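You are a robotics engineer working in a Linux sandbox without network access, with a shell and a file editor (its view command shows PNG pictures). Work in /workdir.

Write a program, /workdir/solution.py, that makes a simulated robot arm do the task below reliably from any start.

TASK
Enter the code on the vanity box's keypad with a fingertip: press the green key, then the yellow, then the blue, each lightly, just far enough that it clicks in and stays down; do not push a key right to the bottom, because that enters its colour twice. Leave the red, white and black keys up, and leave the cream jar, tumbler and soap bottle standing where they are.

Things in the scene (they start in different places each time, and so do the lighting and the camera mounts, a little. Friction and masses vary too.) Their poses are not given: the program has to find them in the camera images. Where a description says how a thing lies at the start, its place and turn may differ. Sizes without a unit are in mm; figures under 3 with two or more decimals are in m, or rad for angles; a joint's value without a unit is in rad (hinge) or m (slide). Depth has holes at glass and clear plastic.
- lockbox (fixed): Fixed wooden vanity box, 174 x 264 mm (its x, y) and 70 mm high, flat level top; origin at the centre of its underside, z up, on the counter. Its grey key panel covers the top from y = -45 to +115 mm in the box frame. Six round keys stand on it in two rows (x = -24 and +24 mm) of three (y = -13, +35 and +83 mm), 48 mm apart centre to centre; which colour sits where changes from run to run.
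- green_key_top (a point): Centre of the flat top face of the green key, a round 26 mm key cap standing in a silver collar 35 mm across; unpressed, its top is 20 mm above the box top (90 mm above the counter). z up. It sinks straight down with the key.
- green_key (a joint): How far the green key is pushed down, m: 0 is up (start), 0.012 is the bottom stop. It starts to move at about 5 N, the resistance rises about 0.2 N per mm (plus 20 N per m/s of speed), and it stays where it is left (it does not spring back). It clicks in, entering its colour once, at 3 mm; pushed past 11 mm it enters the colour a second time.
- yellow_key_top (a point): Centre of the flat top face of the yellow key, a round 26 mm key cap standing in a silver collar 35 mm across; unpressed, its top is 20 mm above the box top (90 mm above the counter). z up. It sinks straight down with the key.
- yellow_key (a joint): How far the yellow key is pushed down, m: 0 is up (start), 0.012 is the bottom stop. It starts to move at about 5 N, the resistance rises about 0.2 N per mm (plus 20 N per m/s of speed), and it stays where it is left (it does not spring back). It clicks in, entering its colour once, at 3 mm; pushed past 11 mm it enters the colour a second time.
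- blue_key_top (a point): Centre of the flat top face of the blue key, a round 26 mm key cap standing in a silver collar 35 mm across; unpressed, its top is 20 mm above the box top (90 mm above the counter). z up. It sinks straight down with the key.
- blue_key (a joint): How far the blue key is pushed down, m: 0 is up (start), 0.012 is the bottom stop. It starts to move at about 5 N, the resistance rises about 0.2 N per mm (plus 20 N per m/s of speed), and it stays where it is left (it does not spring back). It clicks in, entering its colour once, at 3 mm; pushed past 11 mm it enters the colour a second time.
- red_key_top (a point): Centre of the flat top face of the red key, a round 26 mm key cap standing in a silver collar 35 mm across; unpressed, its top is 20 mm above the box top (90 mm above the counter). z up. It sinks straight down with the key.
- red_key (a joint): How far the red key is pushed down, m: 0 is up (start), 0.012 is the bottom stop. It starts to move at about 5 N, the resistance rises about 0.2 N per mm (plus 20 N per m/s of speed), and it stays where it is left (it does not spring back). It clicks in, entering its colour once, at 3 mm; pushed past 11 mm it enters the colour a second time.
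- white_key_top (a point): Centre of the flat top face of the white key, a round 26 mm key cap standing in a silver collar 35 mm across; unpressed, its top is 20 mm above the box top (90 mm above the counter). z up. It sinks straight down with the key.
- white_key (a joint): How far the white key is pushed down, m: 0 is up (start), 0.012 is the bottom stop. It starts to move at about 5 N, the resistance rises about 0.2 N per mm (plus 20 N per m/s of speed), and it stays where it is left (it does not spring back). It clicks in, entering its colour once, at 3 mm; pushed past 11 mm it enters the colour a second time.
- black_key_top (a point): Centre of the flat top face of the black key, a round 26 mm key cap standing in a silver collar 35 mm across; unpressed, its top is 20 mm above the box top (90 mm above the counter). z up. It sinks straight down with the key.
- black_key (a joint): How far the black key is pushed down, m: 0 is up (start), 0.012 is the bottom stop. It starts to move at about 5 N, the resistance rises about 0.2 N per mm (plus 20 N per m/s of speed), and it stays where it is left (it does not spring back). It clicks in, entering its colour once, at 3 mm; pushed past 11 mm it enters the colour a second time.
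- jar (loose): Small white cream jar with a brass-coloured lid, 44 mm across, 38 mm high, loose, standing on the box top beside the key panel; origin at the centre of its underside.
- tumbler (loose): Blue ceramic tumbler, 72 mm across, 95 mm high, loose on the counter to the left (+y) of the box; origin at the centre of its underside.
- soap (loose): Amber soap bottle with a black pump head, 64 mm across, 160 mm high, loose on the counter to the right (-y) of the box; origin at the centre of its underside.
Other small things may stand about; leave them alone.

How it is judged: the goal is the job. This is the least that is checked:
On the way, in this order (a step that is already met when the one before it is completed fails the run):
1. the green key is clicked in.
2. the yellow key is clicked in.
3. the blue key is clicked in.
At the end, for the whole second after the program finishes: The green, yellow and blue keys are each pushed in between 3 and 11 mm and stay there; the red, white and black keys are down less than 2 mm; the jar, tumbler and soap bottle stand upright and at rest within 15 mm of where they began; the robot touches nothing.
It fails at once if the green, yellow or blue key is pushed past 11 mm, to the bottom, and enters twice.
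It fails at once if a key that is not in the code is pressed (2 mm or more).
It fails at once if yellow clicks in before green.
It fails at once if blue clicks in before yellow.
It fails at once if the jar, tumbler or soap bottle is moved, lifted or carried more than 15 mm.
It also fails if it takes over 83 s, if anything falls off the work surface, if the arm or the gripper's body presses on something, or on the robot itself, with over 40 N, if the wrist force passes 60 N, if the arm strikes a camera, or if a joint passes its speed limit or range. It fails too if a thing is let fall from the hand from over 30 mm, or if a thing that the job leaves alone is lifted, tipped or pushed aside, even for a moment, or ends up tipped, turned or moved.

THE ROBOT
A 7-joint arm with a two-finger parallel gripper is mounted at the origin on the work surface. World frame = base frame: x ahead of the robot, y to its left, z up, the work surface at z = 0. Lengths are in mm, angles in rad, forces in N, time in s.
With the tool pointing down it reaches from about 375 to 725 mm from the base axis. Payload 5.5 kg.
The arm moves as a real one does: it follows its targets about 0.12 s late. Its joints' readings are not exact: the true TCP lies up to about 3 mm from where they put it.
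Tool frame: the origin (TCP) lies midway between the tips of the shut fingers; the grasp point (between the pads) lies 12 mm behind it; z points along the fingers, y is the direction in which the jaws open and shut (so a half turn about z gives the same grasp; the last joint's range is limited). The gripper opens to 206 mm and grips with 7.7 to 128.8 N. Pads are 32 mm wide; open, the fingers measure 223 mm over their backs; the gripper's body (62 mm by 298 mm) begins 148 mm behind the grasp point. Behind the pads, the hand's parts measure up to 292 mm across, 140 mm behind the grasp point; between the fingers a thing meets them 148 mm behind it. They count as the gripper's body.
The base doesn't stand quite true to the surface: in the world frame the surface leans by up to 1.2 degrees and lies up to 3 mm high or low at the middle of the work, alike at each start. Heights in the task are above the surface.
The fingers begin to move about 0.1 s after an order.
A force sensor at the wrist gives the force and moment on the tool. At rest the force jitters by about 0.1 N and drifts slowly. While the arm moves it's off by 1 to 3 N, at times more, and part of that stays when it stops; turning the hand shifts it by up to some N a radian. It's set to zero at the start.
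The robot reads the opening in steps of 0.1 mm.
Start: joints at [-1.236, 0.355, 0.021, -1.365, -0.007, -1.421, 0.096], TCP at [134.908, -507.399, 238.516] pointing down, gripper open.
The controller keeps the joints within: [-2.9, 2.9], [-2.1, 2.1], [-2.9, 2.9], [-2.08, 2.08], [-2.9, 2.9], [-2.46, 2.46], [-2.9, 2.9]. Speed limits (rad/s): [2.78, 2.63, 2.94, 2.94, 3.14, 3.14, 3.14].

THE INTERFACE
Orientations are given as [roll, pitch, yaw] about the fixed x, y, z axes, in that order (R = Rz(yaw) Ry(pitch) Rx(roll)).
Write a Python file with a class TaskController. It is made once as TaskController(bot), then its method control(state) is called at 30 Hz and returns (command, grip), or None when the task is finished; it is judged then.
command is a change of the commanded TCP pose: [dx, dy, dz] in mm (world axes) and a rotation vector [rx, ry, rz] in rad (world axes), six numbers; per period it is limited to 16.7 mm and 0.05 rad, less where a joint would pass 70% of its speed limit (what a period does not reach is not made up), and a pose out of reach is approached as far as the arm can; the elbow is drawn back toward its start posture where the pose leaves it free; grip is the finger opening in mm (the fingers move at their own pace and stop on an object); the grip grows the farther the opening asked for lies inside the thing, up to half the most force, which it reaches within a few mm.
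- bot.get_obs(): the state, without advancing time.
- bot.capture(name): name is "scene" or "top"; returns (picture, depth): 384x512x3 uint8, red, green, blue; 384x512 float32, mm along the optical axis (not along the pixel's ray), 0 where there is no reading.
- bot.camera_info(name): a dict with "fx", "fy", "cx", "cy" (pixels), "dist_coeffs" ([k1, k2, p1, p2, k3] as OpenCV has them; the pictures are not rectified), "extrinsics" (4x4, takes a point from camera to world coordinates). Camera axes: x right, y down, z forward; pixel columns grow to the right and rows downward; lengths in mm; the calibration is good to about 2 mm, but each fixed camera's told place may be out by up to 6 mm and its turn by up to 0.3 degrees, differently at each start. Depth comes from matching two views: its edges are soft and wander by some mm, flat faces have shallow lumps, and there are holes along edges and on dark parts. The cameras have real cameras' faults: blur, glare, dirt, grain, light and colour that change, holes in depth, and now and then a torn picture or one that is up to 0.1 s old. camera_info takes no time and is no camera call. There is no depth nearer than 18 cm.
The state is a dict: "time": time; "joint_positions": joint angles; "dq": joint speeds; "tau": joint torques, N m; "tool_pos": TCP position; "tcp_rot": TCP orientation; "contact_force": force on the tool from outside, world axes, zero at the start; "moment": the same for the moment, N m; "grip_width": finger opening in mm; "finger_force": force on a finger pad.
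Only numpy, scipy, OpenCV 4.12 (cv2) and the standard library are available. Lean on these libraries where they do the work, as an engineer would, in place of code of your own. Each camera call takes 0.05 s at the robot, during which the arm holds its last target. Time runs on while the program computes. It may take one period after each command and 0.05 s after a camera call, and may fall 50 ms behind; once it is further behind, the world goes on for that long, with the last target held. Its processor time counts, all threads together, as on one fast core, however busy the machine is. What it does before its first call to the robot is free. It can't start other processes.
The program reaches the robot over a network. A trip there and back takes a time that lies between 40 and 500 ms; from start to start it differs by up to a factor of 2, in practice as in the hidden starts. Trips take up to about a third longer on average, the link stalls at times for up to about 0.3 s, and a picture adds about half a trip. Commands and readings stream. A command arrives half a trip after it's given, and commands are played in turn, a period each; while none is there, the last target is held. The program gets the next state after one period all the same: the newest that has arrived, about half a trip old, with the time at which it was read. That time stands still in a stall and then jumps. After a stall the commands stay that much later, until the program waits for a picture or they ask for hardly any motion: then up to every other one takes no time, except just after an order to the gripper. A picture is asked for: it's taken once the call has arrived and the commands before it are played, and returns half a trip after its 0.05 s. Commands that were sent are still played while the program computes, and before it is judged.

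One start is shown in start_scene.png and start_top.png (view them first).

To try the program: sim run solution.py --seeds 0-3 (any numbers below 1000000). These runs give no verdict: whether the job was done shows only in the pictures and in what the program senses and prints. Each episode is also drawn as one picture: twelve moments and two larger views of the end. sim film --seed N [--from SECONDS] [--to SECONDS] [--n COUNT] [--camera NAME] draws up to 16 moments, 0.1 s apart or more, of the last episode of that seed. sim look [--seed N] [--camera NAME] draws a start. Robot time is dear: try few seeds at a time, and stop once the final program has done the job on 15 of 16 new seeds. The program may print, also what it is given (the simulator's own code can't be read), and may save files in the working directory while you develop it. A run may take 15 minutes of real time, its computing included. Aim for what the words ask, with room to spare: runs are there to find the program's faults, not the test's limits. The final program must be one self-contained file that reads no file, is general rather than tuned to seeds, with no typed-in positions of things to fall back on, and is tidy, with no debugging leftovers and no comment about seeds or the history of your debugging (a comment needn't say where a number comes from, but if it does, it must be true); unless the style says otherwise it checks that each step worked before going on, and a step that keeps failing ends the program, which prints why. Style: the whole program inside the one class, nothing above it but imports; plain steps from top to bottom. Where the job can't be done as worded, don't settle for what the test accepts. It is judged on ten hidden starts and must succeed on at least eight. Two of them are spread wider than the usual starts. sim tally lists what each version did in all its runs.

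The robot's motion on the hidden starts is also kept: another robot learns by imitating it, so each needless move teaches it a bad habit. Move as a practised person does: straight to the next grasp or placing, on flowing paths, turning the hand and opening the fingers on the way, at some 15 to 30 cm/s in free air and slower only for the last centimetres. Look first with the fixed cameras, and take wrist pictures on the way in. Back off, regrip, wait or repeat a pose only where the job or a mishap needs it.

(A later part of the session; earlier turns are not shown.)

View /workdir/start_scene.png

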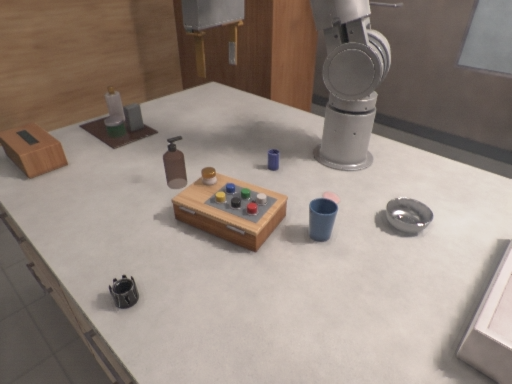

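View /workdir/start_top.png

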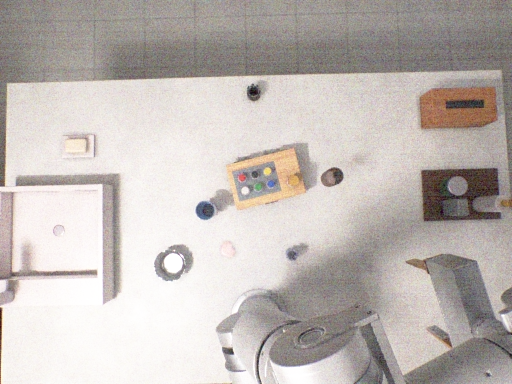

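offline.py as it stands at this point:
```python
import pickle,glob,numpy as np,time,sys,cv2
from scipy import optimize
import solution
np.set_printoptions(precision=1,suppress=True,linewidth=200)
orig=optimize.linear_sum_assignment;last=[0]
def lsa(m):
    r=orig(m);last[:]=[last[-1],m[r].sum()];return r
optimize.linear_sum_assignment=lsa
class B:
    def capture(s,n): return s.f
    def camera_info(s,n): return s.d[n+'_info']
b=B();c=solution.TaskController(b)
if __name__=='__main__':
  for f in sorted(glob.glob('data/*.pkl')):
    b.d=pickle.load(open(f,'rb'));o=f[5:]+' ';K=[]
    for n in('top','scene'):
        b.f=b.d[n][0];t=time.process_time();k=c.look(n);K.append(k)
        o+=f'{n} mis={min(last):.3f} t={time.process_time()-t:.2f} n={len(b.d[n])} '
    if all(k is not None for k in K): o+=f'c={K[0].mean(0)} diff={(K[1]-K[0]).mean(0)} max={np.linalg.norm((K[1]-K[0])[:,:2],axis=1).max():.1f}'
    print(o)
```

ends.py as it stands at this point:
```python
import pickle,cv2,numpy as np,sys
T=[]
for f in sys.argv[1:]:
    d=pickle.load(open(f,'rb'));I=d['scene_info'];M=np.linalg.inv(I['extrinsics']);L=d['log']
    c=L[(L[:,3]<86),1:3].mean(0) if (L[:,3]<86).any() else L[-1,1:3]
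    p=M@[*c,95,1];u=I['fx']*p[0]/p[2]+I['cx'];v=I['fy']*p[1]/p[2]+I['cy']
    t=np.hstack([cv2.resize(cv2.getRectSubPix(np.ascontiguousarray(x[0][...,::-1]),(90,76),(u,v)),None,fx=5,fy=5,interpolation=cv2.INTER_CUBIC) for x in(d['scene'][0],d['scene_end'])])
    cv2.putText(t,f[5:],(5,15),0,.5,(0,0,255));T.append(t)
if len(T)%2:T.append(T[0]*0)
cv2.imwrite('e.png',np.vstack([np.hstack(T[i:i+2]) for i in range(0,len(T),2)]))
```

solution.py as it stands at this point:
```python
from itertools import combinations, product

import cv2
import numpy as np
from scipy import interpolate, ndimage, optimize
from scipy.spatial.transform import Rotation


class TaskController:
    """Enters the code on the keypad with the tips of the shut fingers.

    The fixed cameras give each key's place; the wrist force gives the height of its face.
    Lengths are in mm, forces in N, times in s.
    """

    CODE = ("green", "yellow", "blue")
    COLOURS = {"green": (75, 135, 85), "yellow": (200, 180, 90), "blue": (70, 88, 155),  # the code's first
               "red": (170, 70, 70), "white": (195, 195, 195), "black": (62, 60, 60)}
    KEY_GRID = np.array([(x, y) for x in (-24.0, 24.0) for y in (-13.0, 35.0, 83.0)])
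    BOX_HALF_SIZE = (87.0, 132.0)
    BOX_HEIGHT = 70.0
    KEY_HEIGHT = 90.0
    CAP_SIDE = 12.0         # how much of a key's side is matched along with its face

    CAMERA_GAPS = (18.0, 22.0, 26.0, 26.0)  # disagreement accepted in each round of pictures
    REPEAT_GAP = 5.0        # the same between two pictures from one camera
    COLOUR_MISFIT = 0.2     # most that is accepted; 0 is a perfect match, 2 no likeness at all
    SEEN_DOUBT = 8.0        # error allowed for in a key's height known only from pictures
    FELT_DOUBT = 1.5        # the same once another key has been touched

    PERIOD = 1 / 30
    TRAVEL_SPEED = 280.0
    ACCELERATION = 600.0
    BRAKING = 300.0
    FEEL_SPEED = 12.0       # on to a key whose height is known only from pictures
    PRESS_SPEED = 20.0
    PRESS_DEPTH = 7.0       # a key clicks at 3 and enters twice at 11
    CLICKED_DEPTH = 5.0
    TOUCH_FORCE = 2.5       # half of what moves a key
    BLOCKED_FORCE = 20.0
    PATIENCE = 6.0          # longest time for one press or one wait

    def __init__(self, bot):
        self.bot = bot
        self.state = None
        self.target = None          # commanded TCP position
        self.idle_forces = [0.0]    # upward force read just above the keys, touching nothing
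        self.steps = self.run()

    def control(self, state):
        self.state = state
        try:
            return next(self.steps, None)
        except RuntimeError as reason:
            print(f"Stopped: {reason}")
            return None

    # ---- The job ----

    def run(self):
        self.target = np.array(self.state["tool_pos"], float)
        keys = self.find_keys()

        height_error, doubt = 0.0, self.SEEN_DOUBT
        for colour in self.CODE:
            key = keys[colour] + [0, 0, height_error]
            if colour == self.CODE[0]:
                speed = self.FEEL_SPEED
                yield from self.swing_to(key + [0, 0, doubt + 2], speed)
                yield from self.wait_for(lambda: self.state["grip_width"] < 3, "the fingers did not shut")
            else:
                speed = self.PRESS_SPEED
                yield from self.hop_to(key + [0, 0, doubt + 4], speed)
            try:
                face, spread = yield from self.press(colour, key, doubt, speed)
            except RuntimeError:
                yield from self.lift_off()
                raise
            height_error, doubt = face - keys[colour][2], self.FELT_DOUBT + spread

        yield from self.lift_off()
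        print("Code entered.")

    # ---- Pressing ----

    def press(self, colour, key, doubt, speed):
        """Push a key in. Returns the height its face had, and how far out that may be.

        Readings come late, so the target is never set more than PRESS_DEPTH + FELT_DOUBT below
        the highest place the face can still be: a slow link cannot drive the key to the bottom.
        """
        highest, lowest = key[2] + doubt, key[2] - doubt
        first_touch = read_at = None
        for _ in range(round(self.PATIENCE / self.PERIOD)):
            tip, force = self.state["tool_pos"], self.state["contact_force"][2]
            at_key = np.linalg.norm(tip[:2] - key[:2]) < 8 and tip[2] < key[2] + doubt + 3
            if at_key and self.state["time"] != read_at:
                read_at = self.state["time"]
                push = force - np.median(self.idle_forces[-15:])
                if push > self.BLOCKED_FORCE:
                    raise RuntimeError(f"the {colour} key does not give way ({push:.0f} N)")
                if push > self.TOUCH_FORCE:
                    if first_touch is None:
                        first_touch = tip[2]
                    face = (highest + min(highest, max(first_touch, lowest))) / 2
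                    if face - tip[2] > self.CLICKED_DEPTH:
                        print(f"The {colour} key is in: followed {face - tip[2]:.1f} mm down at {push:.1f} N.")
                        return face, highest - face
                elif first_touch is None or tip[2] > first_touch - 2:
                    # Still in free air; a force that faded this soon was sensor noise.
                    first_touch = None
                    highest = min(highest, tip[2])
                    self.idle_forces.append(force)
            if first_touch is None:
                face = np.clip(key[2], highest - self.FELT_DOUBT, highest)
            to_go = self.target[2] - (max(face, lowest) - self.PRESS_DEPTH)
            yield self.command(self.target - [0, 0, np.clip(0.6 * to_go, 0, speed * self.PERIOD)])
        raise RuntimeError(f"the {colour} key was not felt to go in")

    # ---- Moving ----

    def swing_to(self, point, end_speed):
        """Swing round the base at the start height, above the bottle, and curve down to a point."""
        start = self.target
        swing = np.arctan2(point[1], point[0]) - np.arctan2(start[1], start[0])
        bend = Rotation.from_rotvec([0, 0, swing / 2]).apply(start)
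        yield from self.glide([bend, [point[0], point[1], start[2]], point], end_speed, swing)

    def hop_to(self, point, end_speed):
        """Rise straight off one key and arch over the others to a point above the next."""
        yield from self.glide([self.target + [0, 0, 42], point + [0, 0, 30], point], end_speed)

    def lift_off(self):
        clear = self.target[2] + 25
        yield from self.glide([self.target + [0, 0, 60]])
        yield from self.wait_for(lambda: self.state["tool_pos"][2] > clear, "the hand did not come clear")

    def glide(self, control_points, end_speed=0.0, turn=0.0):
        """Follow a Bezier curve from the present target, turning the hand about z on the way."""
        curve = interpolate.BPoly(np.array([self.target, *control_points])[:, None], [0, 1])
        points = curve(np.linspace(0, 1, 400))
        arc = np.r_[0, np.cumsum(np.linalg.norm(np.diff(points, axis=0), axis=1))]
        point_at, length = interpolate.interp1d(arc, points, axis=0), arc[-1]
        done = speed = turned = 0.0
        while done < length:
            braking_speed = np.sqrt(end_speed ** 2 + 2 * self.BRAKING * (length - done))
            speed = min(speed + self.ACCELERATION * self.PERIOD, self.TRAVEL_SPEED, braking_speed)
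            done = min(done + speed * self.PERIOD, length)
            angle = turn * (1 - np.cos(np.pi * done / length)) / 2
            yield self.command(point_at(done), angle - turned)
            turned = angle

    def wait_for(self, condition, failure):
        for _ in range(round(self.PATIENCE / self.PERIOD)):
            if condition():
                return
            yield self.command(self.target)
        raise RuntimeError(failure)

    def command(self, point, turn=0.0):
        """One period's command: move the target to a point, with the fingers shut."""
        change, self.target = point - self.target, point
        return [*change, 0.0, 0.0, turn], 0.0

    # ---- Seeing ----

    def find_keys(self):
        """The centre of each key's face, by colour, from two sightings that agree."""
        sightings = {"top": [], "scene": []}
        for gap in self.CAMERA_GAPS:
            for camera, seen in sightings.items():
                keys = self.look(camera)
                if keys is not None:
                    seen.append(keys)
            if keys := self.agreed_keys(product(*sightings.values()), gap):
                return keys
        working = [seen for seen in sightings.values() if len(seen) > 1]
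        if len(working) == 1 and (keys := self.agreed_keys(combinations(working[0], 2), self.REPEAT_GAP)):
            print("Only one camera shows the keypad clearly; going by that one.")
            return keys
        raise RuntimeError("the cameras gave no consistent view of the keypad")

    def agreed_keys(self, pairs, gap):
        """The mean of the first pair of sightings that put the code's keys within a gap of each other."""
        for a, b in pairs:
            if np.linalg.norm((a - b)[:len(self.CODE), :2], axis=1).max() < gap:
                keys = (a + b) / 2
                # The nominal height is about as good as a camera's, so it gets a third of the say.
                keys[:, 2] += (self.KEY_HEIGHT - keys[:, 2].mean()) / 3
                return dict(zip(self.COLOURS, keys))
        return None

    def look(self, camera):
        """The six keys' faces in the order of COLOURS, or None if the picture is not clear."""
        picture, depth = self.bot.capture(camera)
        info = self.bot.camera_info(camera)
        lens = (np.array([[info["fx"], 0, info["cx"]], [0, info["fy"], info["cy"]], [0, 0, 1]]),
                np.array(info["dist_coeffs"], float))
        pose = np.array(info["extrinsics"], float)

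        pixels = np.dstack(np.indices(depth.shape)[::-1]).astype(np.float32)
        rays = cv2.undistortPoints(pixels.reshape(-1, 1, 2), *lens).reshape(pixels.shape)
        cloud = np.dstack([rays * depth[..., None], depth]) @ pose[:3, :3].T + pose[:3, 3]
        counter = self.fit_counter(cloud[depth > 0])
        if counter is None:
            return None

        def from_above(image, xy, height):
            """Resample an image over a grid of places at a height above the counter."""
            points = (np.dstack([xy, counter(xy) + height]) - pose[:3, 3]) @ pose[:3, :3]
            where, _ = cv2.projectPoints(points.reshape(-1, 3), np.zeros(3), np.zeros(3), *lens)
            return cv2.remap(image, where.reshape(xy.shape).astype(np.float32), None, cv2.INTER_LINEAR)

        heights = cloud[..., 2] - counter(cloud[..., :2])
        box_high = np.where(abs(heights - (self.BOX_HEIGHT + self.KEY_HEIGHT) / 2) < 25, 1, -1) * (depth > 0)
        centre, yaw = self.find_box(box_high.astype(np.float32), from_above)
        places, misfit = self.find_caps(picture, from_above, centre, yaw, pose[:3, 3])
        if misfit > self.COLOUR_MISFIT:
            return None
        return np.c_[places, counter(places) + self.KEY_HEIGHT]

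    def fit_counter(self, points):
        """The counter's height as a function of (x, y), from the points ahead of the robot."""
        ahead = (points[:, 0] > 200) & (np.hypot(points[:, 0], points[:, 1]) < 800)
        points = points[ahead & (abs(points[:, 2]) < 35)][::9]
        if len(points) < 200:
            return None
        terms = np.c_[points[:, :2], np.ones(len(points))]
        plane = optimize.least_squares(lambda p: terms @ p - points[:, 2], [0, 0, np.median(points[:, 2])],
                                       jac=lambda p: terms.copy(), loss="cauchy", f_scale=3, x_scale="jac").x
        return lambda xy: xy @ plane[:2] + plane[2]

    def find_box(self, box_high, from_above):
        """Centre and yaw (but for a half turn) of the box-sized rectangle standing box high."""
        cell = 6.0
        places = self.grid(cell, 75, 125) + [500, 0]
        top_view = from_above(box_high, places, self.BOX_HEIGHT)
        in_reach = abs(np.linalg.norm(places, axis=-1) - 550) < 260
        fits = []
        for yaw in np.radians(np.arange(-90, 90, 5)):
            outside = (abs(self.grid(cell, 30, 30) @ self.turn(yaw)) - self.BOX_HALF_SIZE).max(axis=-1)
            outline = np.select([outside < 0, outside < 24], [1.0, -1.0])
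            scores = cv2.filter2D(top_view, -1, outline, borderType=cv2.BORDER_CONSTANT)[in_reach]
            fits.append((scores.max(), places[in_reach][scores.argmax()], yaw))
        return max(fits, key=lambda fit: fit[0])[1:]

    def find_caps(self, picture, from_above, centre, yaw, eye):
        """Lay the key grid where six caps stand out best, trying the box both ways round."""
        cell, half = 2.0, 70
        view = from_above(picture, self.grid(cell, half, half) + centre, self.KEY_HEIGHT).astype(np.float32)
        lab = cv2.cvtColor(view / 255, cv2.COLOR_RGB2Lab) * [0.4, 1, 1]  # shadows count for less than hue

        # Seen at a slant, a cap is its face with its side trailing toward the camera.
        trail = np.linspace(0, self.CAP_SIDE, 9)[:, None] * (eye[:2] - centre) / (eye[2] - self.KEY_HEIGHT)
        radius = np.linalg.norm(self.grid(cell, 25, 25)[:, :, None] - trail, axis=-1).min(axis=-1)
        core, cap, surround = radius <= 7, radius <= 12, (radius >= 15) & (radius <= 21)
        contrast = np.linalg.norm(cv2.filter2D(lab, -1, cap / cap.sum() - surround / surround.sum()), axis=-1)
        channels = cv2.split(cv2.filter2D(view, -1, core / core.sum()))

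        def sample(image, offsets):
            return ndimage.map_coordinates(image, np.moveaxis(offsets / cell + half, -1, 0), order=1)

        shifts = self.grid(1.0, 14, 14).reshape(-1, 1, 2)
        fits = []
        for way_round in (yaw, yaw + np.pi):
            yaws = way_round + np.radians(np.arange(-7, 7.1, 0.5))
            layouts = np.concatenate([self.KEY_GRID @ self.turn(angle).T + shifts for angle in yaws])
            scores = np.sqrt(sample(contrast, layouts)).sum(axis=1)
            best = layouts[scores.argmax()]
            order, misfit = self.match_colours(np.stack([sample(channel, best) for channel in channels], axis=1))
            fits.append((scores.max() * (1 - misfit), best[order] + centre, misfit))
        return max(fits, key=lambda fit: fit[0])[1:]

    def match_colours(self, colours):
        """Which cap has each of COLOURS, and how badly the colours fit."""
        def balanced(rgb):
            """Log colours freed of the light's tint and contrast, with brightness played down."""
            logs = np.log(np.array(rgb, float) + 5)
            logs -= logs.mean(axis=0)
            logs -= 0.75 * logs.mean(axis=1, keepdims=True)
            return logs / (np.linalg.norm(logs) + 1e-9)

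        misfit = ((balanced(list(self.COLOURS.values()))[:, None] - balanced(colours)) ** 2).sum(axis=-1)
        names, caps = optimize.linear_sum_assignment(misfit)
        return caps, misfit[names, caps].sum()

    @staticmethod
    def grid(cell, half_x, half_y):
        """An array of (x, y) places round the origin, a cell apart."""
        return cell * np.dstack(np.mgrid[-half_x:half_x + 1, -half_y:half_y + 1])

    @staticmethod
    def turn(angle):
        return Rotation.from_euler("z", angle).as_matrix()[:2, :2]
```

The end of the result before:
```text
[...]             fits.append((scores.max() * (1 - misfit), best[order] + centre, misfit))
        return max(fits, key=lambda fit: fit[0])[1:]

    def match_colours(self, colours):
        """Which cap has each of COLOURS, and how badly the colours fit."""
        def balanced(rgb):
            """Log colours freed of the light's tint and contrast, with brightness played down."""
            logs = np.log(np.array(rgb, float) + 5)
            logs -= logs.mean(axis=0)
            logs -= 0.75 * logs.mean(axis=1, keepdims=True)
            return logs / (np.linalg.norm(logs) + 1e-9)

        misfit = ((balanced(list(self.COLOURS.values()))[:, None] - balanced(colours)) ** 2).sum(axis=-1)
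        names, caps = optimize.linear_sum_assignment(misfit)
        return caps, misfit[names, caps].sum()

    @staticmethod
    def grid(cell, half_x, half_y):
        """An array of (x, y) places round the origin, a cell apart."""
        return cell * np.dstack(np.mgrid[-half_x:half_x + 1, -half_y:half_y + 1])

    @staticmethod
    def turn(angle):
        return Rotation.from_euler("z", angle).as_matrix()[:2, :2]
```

```bash
cd /workdir; cat solution.py > reach.py; cat >> reach.py <<'E'

_B=TaskController
class TaskController(_B):
    def run(s):
        s.target=np.array(s.state['tool_pos'],float)
        yield from s.glide([[450.,-450,238],[600.,-250,238]],0,0.9)
        for r in(720,745,770,800):
            yield from s.glide([[r*.923,-r*.385,238.]])
            for _ in range(20): yield s.command(s.target)
            p=s.state['tool_pos'];print(r,np.hypot(*p[:2]).round(1),p[2].round(1),s.state['joint_positions'].round(2))
E
sim run reach.py --seeds 1 | grep -v drawn
cat > clear.py <<'E'
import pickle,sys,numpy as np
from offline import b,c
for f in sys.argv[1:]:
    d=b.d=pickle.load(open(f,'rb'));L=d['log'];K=[]
    for n in('top','scene'):
        b.f=d[n][-1];K.append(c.look(n))
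    k=np.mean([x for x in K if x is not None],0);p=L[:,1:4];on=(L[:,9]>3.4)&(p[:,2]<97);face=p[on,2][0]
    D=np.linalg.norm(p[:,None,:2]-k[:,:2],axis=-1);off=D[:,:3].min(1)
    low=p[:,2]<190;first=np.argmax(on)
    v=np.linalg.norm(np.diff(L[:,4:7],axis=0),axis=1)*30
    print(f[5:],'r',np.hypot(*k[:3,:2].T).round(),'max offset from key when <3mm above faces %.1f'%off[p[:,2]<face+3].max(),' dist from green when z<190: %.0f'%D[:first,0][low[:first]].max(),'vmax %.0f'%v.max())
E
python clear.py data/r2249*
```

```text
seed 1: ran (8.8 s)
  peaks (forces smoothed over 0.04 s; joint_speed as a share of its limit): {'wrist_N': 4.58, 'joint_speed': 0.75}
  printed:
    720 720.5 237.4 [-0.45  0.82  0.43 -0.54 -0.32 -1.81  0.18]
    745 742.6 239.1 [-0.49  0.92  0.82 -0.34 -0.69 -1.98  0.19]
    770 757.4 235.0 [-0.66  1.    1.66 -0.42 -1.4  -2.13  0.24]
    800 769.8 226.4 [-0.66  1.03  1.78 -0.41 -1.53 -2.13  0.22]
1 run
r224933_7555.pkl r [507. 470. 516.] max offset from key when <3mm above faces 5.7  dist from green when z<190: 94 vmax 280
r224933_7558.pkl r [514. 592. 560.] max offset from key when <3mm above faces 6.1  dist from green when z<190: 76 vmax 280
r224934_7559.pkl r [578. 604. 531.] max offset from key when <3mm above faces 6.7  dist from green when z<190: 77 vmax 280
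r224935_7557.pkl r [502. 563. 550.] max offset from key when <3mm above faces 8.7  dist from green when z<190: 55 vmax 280
r224942_8423.pkl r [588. 610. 570.] max offset from key when <3mm above faces 4.9  dist from green when z<190: 86 vmax 280
r224943_8469.pkl r [468. 516. 464.] max offset from key when <3mm above faces 6.6  dist from green when z<190: 74 vmax 280
```

```bash
cd /workdir; python - <<'E'
s=open('solution.py').read()
def rep(a,b):
    global s
    assert s.count(a)==1,a
    s=s.replace(a,b)
rep("        yield from self.glide([self.target + [0, 0, 42], point + [0, 0, 30], point], end_speed)\n",
"        start = self.target\n        yield from self.glide([start + [0, 0, 24], start + [0, 0, 44], point + [0, 0, 32], point], end_speed)\n")
rep('''    COLOURS = {"green": (75, 135, 85), "yellow": (200, 180, 90), "blue": (70, 88, 155),  # the code's first
''','''    # Rough red, green and blue of each cap; the keys of the code come first.
    COLOURS = {"green": (75, 135, 85), "yellow": (200, 180, 90), "blue": (70, 88, 155),
''')
rep("Lengths are in mm, forces in N, times in s.","Lengths are in mm, forces in N, times in s. Each step is a generator of one command per period.")
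open('solution.py','w').write(s)
E
mv data/r* prev/; cat solution.py wrap.txt > dev.py; md5sum solution.py; sim run dev.py --seeds 2000-2005 | grep -v drawn; python offline.py | grep ^r; OMP_NUM_THREADS=1 python depthcheck.py data/r*; python clear.py data/r*; python ends.py data/r*.pkl
```

View /workdir/e.png

```text
9a76ac1e2b2d46dbc49f0ebc35eea227  solution.py
seed 2000: ran (13.74 s, 0.43 s of it while the program computed)
  peaks (forces smoothed over 0.04 s; joint_speed as a share of its limit): {'wrist_N': 9.22, 'joint_speed': 0.18}
  printed:
    The green key is in: followed 5.2 mm down at 6.0 N.
    The yellow key is in: followed 5.1 mm down at 5.5 N.
    The blue key is in: followed 5.2 mm down at 6.1 N.
    Code entered.
    /workdir/data/r225328_13391.pkl
seed 2001: ran (14.83 s, 0.43 s of it while the program computed)
  peaks (forces smoothed over 0.04 s; joint_speed as a share of its limit): {'wrist_N': 8.73, 'joint_speed': 0.26}
  printed:
    The green key is in: followed 5.0 mm down at 6.0 N.
    The yellow key is in: followed 5.2 mm down at 5.3 N.
    The blue key is in: followed 5.1 mm down at 5.7 N.
    Code entered.
    /workdir/data/r225328_13393.pkl
seed 2002: ran (13.83 s, 0.42 s of it while the program computed)
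  peaks (forces smoothed over 0.04 s; joint_speed as a share of its limit): {'wrist_N': 8.53, 'joint_speed': 0.17}
  printed:
    The green key is in: followed 5.1 mm down at 6.0 N.
    The yellow key is in: followed 5.3 mm down at 6.0 N.
    The blue key is in: followed 5.1 mm down at 5.6 N.
    Code entered.
    /workdir/data/r225328_13394.pkl
seed 2003: ran (13.89 s, 0.43 s of it while the program computed)
  peaks (forces smoothed over 0.04 s; joint_speed as a share of its limit): {'wrist_N': 8.78, 'joint_speed': 0.18}
  printed:
    The green key is in: followed 5.1 mm down at 6.3 N.
    The yellow key is in: followed 5.1 mm down at 5.7 N.
    The blue key is in: followed 5.1 mm down at 5.7 N.
    Code entered.
    /workdir/data/r225328_13395.pkl
seed 2004: ran (13.86 s, 0.4 s of it while the program computed)
  peaks (forces smoothed over 0.04 s; joint_speed as a share of its limit): {'wrist_N': 8.81, 'joint_speed': 0.17}
  printed:
    The green key is in: followed 5.1 mm down at 6.0 N.
    The yellow key is in: followed 5.4 mm down at 5.4 N.
    The blue key is in: followed 5.1 mm down at 5.9 N.
    Code entered.
    /workdir/data/r225336_14347.pkl
seed 2005: ran (13.93 s, 0.4 s of it while the program computed)
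  peaks (forces smoothed over 0.04 s; joint_speed as a share of its limit): {'wrist_N': 8.86, 'joint_speed': 0.17}
  printed:
    The green key is in: followed 5.2 mm down at 6.1 N.
    The yellow key is in: followed 5.9 mm down at 6.0 N.
    The blue key is in: followed 5.3 mm down at 5.9 N.
    Code entered.
    /workdir/data/r225337_14350.pkl
6 run
r225328_13391.pkl top mis=0.006 t=0.14 n=1 scene mis=0.015 t=0.13 n=1 c=[440.6 155.4  84.4] diff=[-2.4 -0.9  0. ] max=3.5
r225328_13393.pkl top mis=0.006 t=0.13 n=1 scene mis=0.003 t=0.14 n=1 c=[637.7   7.8  96.7] diff=[ 3.   1.  -8.1] max=3.2
r225328_13394.pkl top mis=0.052 t=0.14 n=1 scene mis=0.009 t=0.14 n=1 c=[525.8  46.1  93.2] diff=[-2.8 -4.2  1.7] max=5.3
r225328_13395.pkl top mis=0.015 t=0.14 n=1 scene mis=0.060 t=0.14 n=1 c=[526.5 165.   89.4] diff=[ 2.2 -0.8  0.7] max=2.7
r225336_14347.pkl top mis=0.030 t=0.14 n=1 scene mis=0.059 t=0.14 n=1 c=[ 493.8 -162.3   96.4] diff=[  1.6  -0.3 -10.1] max=2.5
r225337_14350.pkl top mis=0.010 t=0.14 n=1 scene mis=0.009 t=0.14 n=1 c=[629.5 -57.7  93.3] diff=[ -3.3  -0.2 -10.4] max=3.7
r225328_13391.pkl fit bias [2.7 1.8] seen gyb rwk [6.  7.  6.  0.5 0.  0. ]  felt [6.5 7.3 6.5] start 1.4 end 11.2
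r225328_13393.pkl fit bias [-1.6 -1.8] seen gyb rwk [ 6.   7.   4.  -0.5  0.5  0. ]  felt [6.3 6.2 6.1] start 1.4 end 12.0
r225328_13394.pkl fit bias [-0.4 -0.3] seen gyb rwk [ 6.   6.   5.5  0.5  0.5 -2. ]  felt [6.5 7.  6.1] start 1.3 end 11.4
r225328_13395.pkl fit bias [-0.1 -0.1] seen gyb rwk [4.5 7.5 5.  0.  0.5 0. ]  felt [6.4 7.  6.4] start 1.2 end 11.5
r225336_14347.pkl fit bias [ 0.5 -0.9] seen gyb rwk [  5.    7.    6.5   0.5  -0.5 -11. ]  felt [6.5 7.2 6.5] start 1.4 end 11.1
r225337_14350.pkl fit bias [0.7 1.8] seen gyb rwk [-7.5  6.5  4.5  0.   0.5  0.5]  felt [6.4 7.2 6.4] start 1.5 end 11.2
r225328_13391.pkl r [484. 499. 490.] max offset from key when <3mm above faces 5.8  dist from green when z<190: 78 vmax 280
r225328_13393.pkl r [685. 595. 645.] max offset from key when <3mm above faces 5.8  dist from green when z<190: 78 vmax 280
r225328_13394.pkl r [576. 543. 544.] max offset from key when <3mm above faces 5.5  dist from green when z<190: 78 vmax 280
r225328_13395.pkl r [597. 574. 556.] max offset from key when <3mm above faces 5.1  dist from green when z<190: 92 vmax 280
r225336_14347.pkl r [552. 544. 505.] max offset from key when <3mm above faces 5.4  dist from green when z<190: 53 vmax 280
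r225337_14350.pkl r [678. 650. 611.] max offset from key when <3mm above faces 5.8  dist from green when z<190: 78 vmax 280
```

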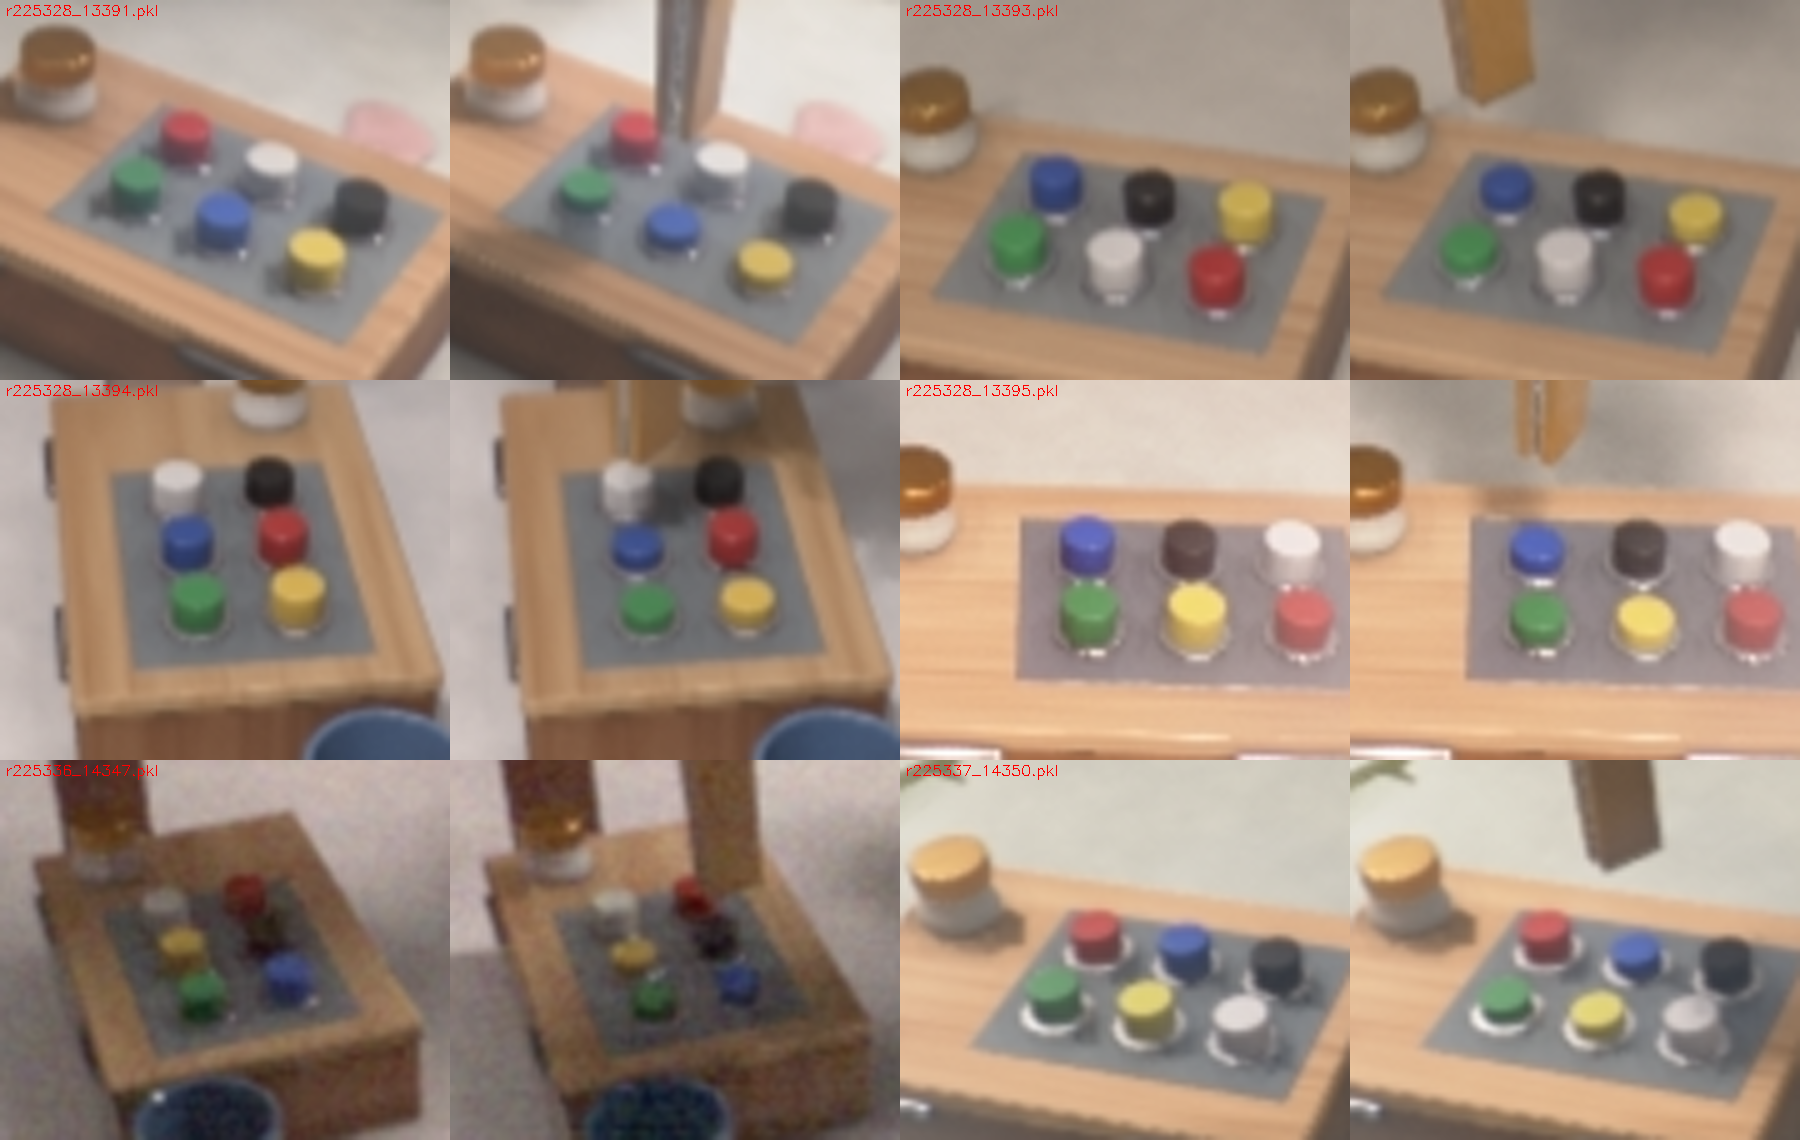

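```bash
cd /workdir; mkdir -p fin; mv data/r* fin/; sim run dev.py --seeds 2006-2011 | grep -v drawn; python offline.py | grep ^r; OMP_NUM_THREADS=1 python depthcheck.py data/r*; python clear.py data/r*; python ends.py data/r*.pkl
```

View /workdir/e.png

```text
seed 2006: ran (13.54 s, 0.44 s of it while the program computed)
  peaks (forces smoothed over 0.04 s; joint_speed as a share of its limit): {'wrist_N': 9.05, 'joint_speed': 0.17}
  printed:
    The green key is in: followed 5.3 mm down at 5.8 N.
    The yellow key is in: followed 5.3 mm down at 5.6 N.
    The blue key is in: followed 5.1 mm down at 5.9 N.
    Code entered.
    /workdir/data/r225374_18415.pkl
seed 2007: ran (12.52 s, 0.43 s of it while the program computed)
  peaks (forces smoothed over 0.04 s; joint_speed as a share of its limit): {'wrist_N': 8.69, 'joint_speed': 0.17}
  printed:
    The green key is in: followed 5.2 mm down at 6.3 N.
    The yellow key is in: followed 5.7 mm down at 6.0 N.
    The blue key is in: followed 5.5 mm down at 5.7 N.
    Code entered.
    /workdir/data/r225374_18417.pkl
seed 2008: ran (13.27 s, 0.44 s of it while the program computed)
  peaks (forces smoothed over 0.04 s; joint_speed as a share of its limit): {'wrist_N': 8.96, 'joint_speed': 0.17}
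  printed:
    The green key is in: followed 5.6 mm down at 5.9 N.
    The yellow key is in: followed 5.3 mm down at 5.8 N.
    The blue key is in: followed 5.2 mm down at 5.8 N.
    Code entered.
    /workdir/data/r225374_18418.pkl
seed 2009: ran (14.14 s, 0.43 s of it while the program computed)
  peaks (forces smoothed over 0.04 s; joint_speed as a share of its limit): {'wrist_N': 8.47, 'joint_speed': 0.23}
  printed:
    The green key is in: followed 5.0 mm down at 5.7 N.
    The yellow key is in: followed 5.0 mm down at 6.1 N.
    The blue key is in: followed 5.2 mm down at 5.9 N.
    Code entered.
    /workdir/data/r225375_18420.pkl
seed 2010: ran (14.53 s, 0.39 s of it while the program computed)
  peaks (forces smoothed over 0.04 s; joint_speed as a share of its limit): {'wrist_N': 8.64, 'joint_speed': 0.19}
  printed:
    The green key is in: followed 5.4 mm down at 6.3 N.
    The yellow key is in: followed 5.1 mm down at 5.7 N.
    The blue key is in: followed 5.3 mm down at 5.9 N.
    Code entered.
    /workdir/data/r225384_19266.pkl
seed 2011: ran (14.66 s, 0.41 s of it while the program computed)
  peaks (forces smoothed over 0.04 s; joint_speed as a share of its limit): {'wrist_N': 9.21, 'joint_speed': 0.19}
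  printed:
    The green key is in: followed 5.3 mm down at 6.0 N.
    The yellow key is in: followed 5.7 mm down at 5.8 N.
    The blue key is in: followed 5.0 mm down at 5.8 N.
    Code entered.
    /workdir/data/r225384_19269.pkl
6 run
r225374_18415.pkl top mis=0.006 t=0.14 n=1 scene mis=0.004 t=0.15 n=1 c=[668.5  24.7  93.5] diff=[-3.   1.  -0.2] max=3.2
r225374_18417.pkl top mis=0.008 t=0.15 n=1 scene mis=0.022 t=0.15 n=1 c=[521.7 -90.6  86. ] diff=[-10.3  -7.9   0.7] max=13.4
r225374_18418.pkl top mis=0.006 t=0.15 n=1 scene mis=0.014 t=0.15 n=1 c=[553.  -35.9  84.5] diff=[7.  5.  3.2] max=8.6
r225375_18420.pkl top mis=0.005 t=0.15 n=1 scene mis=0.005 t=0.14 n=1 c=[635.5 -52.2  92.6] diff=[ -4.4 -13.3  -5.9] max=14.5
r225384_19266.pkl top mis=0.009 t=0.15 n=1 scene mis=0.027 t=0.15 n=1 c=[489.9  83.9  86.3] diff=[ 4.  -6.  -3.4] max=7.2
r225384_19269.pkl top mis=0.009 t=0.15 n=1 scene mis=0.028 t=0.15 n=1 c=[627.9  33.9  92.1] diff=[ 6.3  4.  -2.8] max=7.9
r225374_18415.pkl fit bias [-0.5 -0.4] seen gyb rwk [ 5.5  7.5  5.   0.   0.  -0.5]  felt [6.4 6.7 6.1] start 1.3 end 11.2
r225374_18417.pkl fit bias [0.3 1. ] seen gyb rwk [ 5.5  6.5  5.5  0.   0.  12. ]  felt [6.5 7.3 6.7] start 1.3 end 10.0
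r225374_18418.pkl fit bias [-0.3 -1.5] seen gyb rwk [7.  7.  5.  0.  0.  0.5]  felt [6.5 7.1 6.7] start 1.2 end 10.9
r225375_18420.pkl fit bias [-0.6  0.8] seen gyb rwk [6.  6.5 5.5 0.  0.5 0. ]  felt [6.6 6.9 6.5] start 1.5 end 11.4
r225384_19266.pkl fit bias [0.6 0.5] seen gyb rwk [6.  7.  6.  0.  0.5 0. ]  felt [7.  7.4 6.5] start 1.4 end 11.8
r225384_19269.pkl fit bias [-0.7  0.1] seen gyb rwk [ 6.  -5.5  6.   0.   0.  -1. ]  felt [6.5 7.3 6.3] start 1.6 end 11.8
r225374_18415.pkl r [646. 666. 628.] max offset from key when <3mm above faces 5.3  dist from green when z<190: 78 vmax 280
r225374_18417.pkl r [503. 501. 504.] max offset from key when <3mm above faces 5.4  dist from green when z<190: 44 vmax 280
r225374_18418.pkl r [581. 506. 542.] max offset from key when <3mm above faces 5.3  dist from green when z<190: 78 vmax 280
r225375_18420.pkl r [598. 676. 659.] max offset from key when <3mm above faces 4.8  dist from green when z<190: 71 vmax 280
r225384_19266.pkl r [481. 528. 473.] max offset from key when <3mm above faces 5.7  dist from green when z<190: 80 vmax 280
r225384_19269.pkl r [608. 611. 656.] max offset from key when <3mm above faces 5.0  dist from green when z<190: 81 vmax 280
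```

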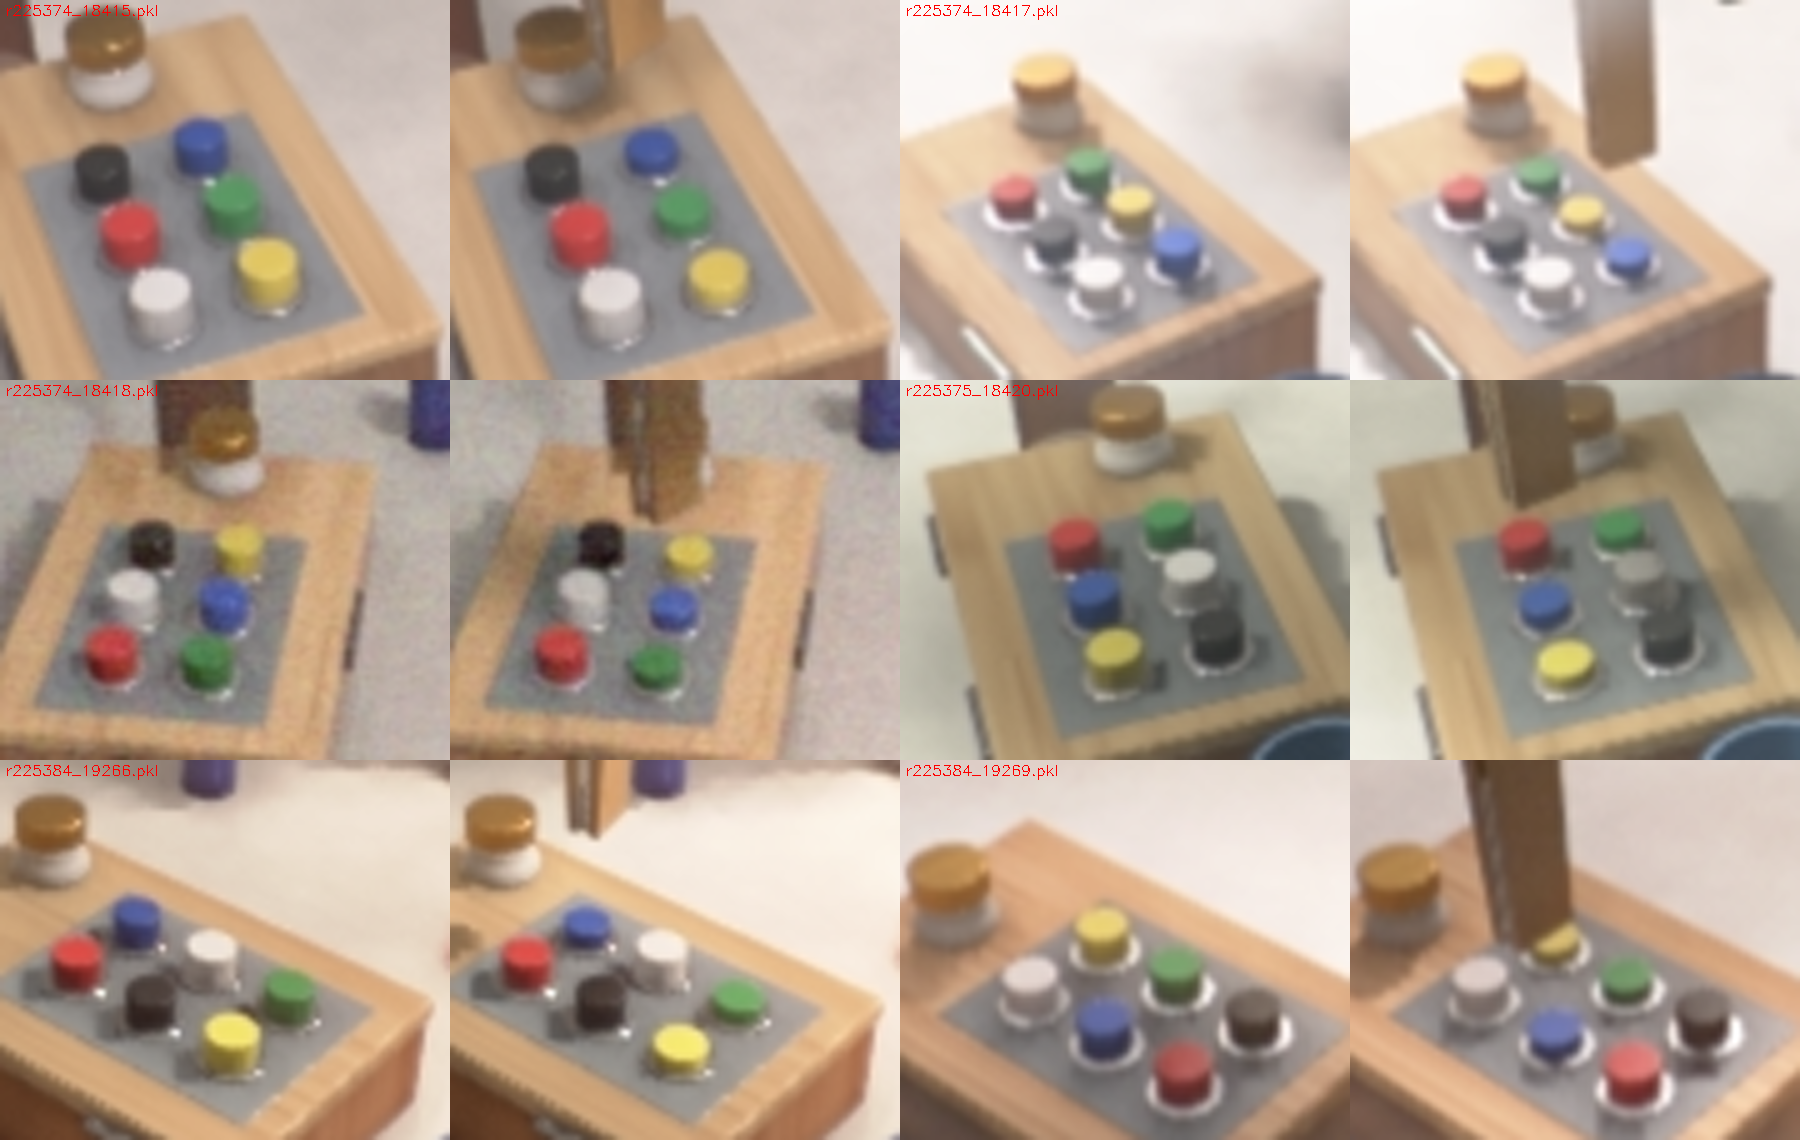

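```bash
cd /workdir; md5sum solution.py; sim run solution.py --seeds 2012-2015 | tee last.txt; python - <<'E'
import cv2,numpy as np,re
T=[]
for f in re.findall(r'/workdir/pics/\S+png',open('last.txt').read()):
    im=cv2.imread(f);a=cv2.resize(im[:225,:300],(600,450),interpolation=cv2.INTER_CUBIC);e=im[675:,600:]
    T.append(np.hstack([cv2.resize(x[110:350,140:440],None,fx=1.5,fy=1.5,interpolation=cv2.INTER_CUBIC) if i==0 else cv2.resize(x[110:350,140:440],None,fx=1.5,fy=1.5,interpolation=cv2.INTER_CUBIC) for i,x in enumerate((a,e))]))
cv2.imwrite('e.png',np.vstack([np.hstack(T[:2]),np.hstack(T[2:])]))
import pickle,glob
T=[]
for f in sorted(glob.glob('fin/r*')+glob.glob('data/r*')):
    d=pickle.load(open(f,'rb'));T.append(cv2.addWeighted(d['scene'][0][0],.5,d['scene_end'][0],.5,0)[90:330,60:460,::-1])
cv2.imwrite('v.png',np.vstack([np.hstack(T[i:i+4]) for i in(0,4,8)]))
E
sim tally
```

View /workdir/e.png

View /workdir/v.png

```text
9a76ac1e2b2d46dbc49f0ebc35eea227  solution.py
seed 2012: ran (13.75 s, 0.69 s of it while the program computed)
  peaks (forces smoothed over 0.04 s; joint_speed as a share of its limit): {'wrist_N': 8.75, 'joint_speed': 0.18}
  printed:
    The green key is in: followed 5.2 mm down at 5.8 N.
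    The yellow key is in: followed 5.2 mm down at 5.7 N.
    The blue key is in: followed 5.1 mm down at 5.6 N.
    Code entered.
seed 2013: ran (13.07 s, 0.42 s of it while the program computed)
  peaks (forces smoothed over 0.04 s; joint_speed as a share of its limit): {'wrist_N': 8.5, 'joint_speed': 0.17}
  printed:
    The green key is in: followed 5.1 mm down at 5.4 N.
    The yellow key is in: followed 5.3 mm down at 5.9 N.
    The blue key is in: followed 5.1 mm down at 6.0 N.
    Code entered.
seed 2014: ran (14.12 s, 0.42 s of it while the program computed)
  peaks (forces smoothed over 0.04 s; joint_speed as a share of its limit): {'wrist_N': 9.19, 'joint_speed': 0.17}
  printed:
    The green key is in: followed 5.0 mm down at 6.2 N.
    The yellow key is in: followed 5.2 mm down at 5.9 N.
    The blue key is in: followed 5.3 mm down at 6.2 N.
    Code entered.
seed 2015: ran (12.8 s, 0.42 s of it while the program computed)
  peaks (forces smoothed over 0.04 s; joint_speed as a share of its limit): {'wrist_N': 8.83, 'joint_speed': 0.17}
  printed:
    The green key is in: followed 5.5 mm down at 6.0 N.
    The yellow key is in: followed 5.2 mm down at 5.9 N.
    The blue key is in: followed 5.3 mm down at 6.5 N.
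    Code entered.
seed 2012 drawn, picture: /workdir/pics/film_33_2012.png
seed 2013 drawn, picture: /workdir/pics/film_33_2013.png
seed 2014 drawn, picture: /workdir/pics/film_33_2014.png
seed 2015 drawn, picture: /workdir/pics/film_33_2015.png
4 run
version 1, probe.py: 4 runs, on seeds 0-3; peak wrist force 0 N, highest fall 0 mm, largest shift of a thing to be left alone 0 mm
version 2, dev.py: 2 runs, on seeds 0-1; peak wrist force 9 N, highest fall 0 mm, largest shift of a thing to be left alone 0 mm
version 3, dev.py: 4 runs, on seeds 10-13; peak wrist force 9 N, highest fall 0 mm, largest shift of a thing to be left alone 0 mm
version 4, dev.py: 6 runs, on seeds 100-105; peak wrist force 9 N, highest fall 0 mm, largest shift of a thing to be left alone 0 mm
version 5, reach.py: 1 runs, on seeds 1; peak wrist force 5 N, highest fall 0 mm, largest shift of a thing to be left alone 0 mm
version 6, dev.py: 12 runs, on seeds 2000-2011; peak wrist force 9 N, highest fall 0 mm, largest shift of a thing to be left alone 0 mm
version 7, solution.py as it stands: 4 runs, on seeds 2012-2015; peak wrist force 9 N, highest fall 0 mm, largest shift of a thing to be left alone 0 mm
```

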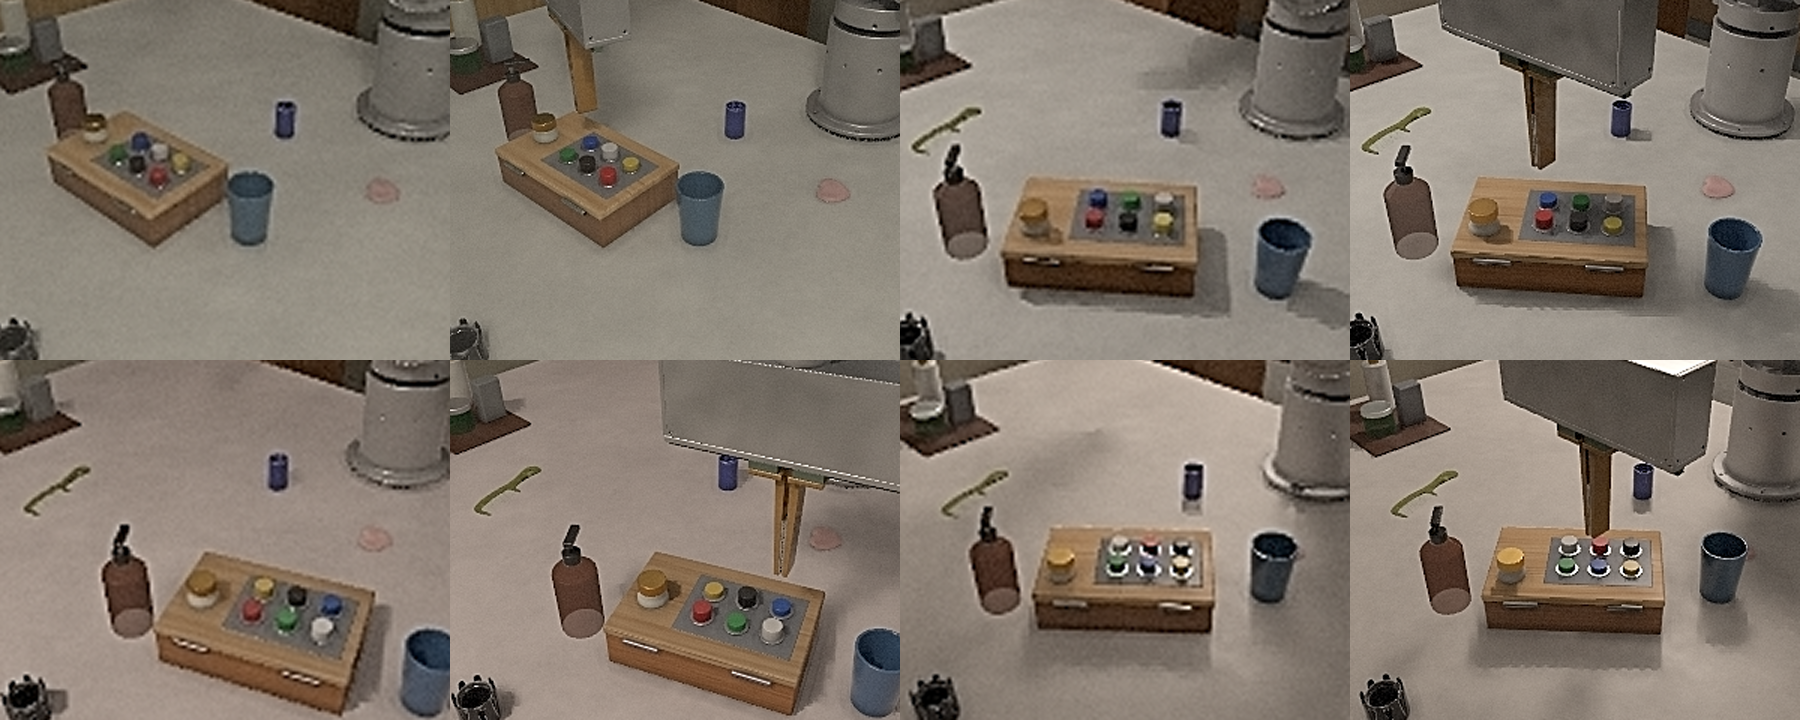

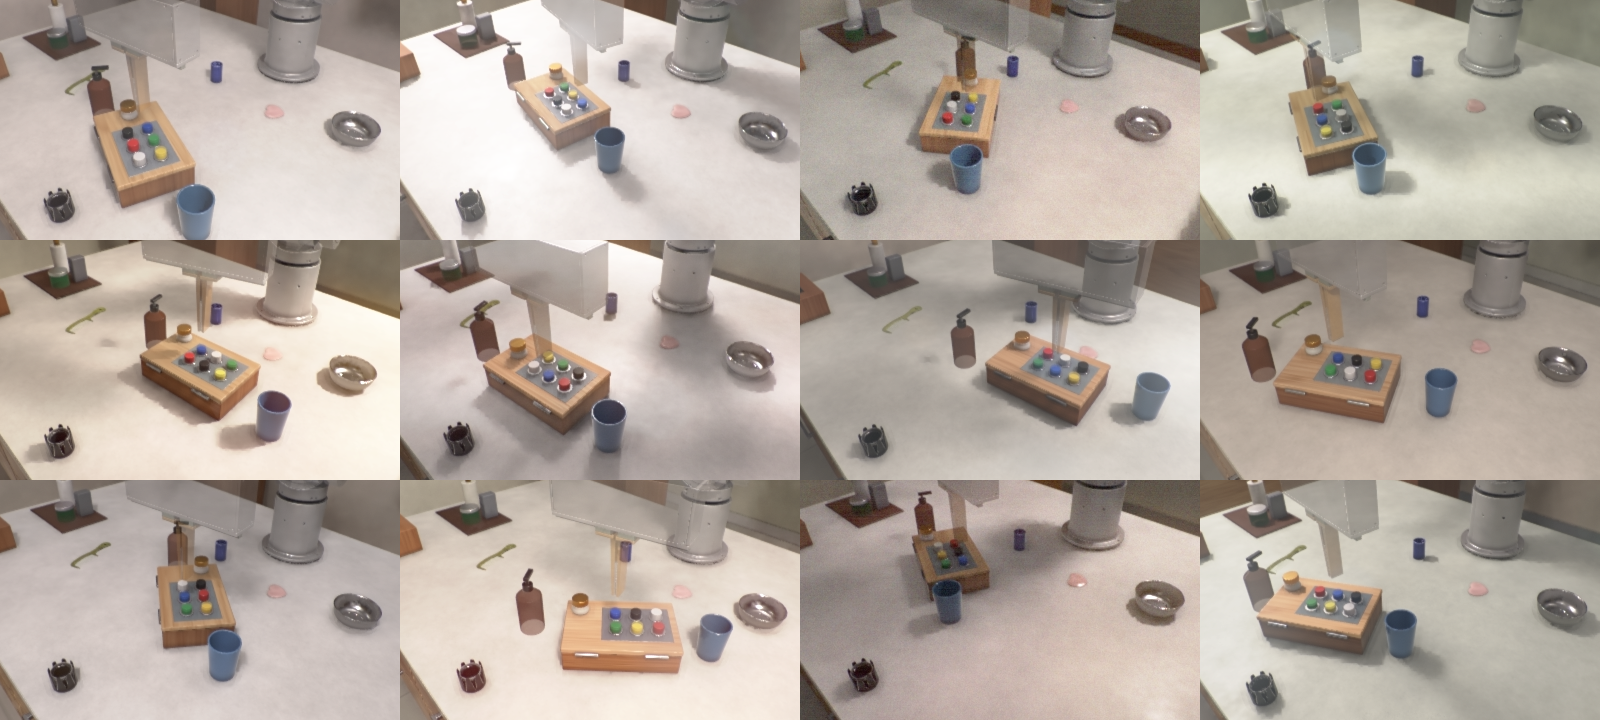

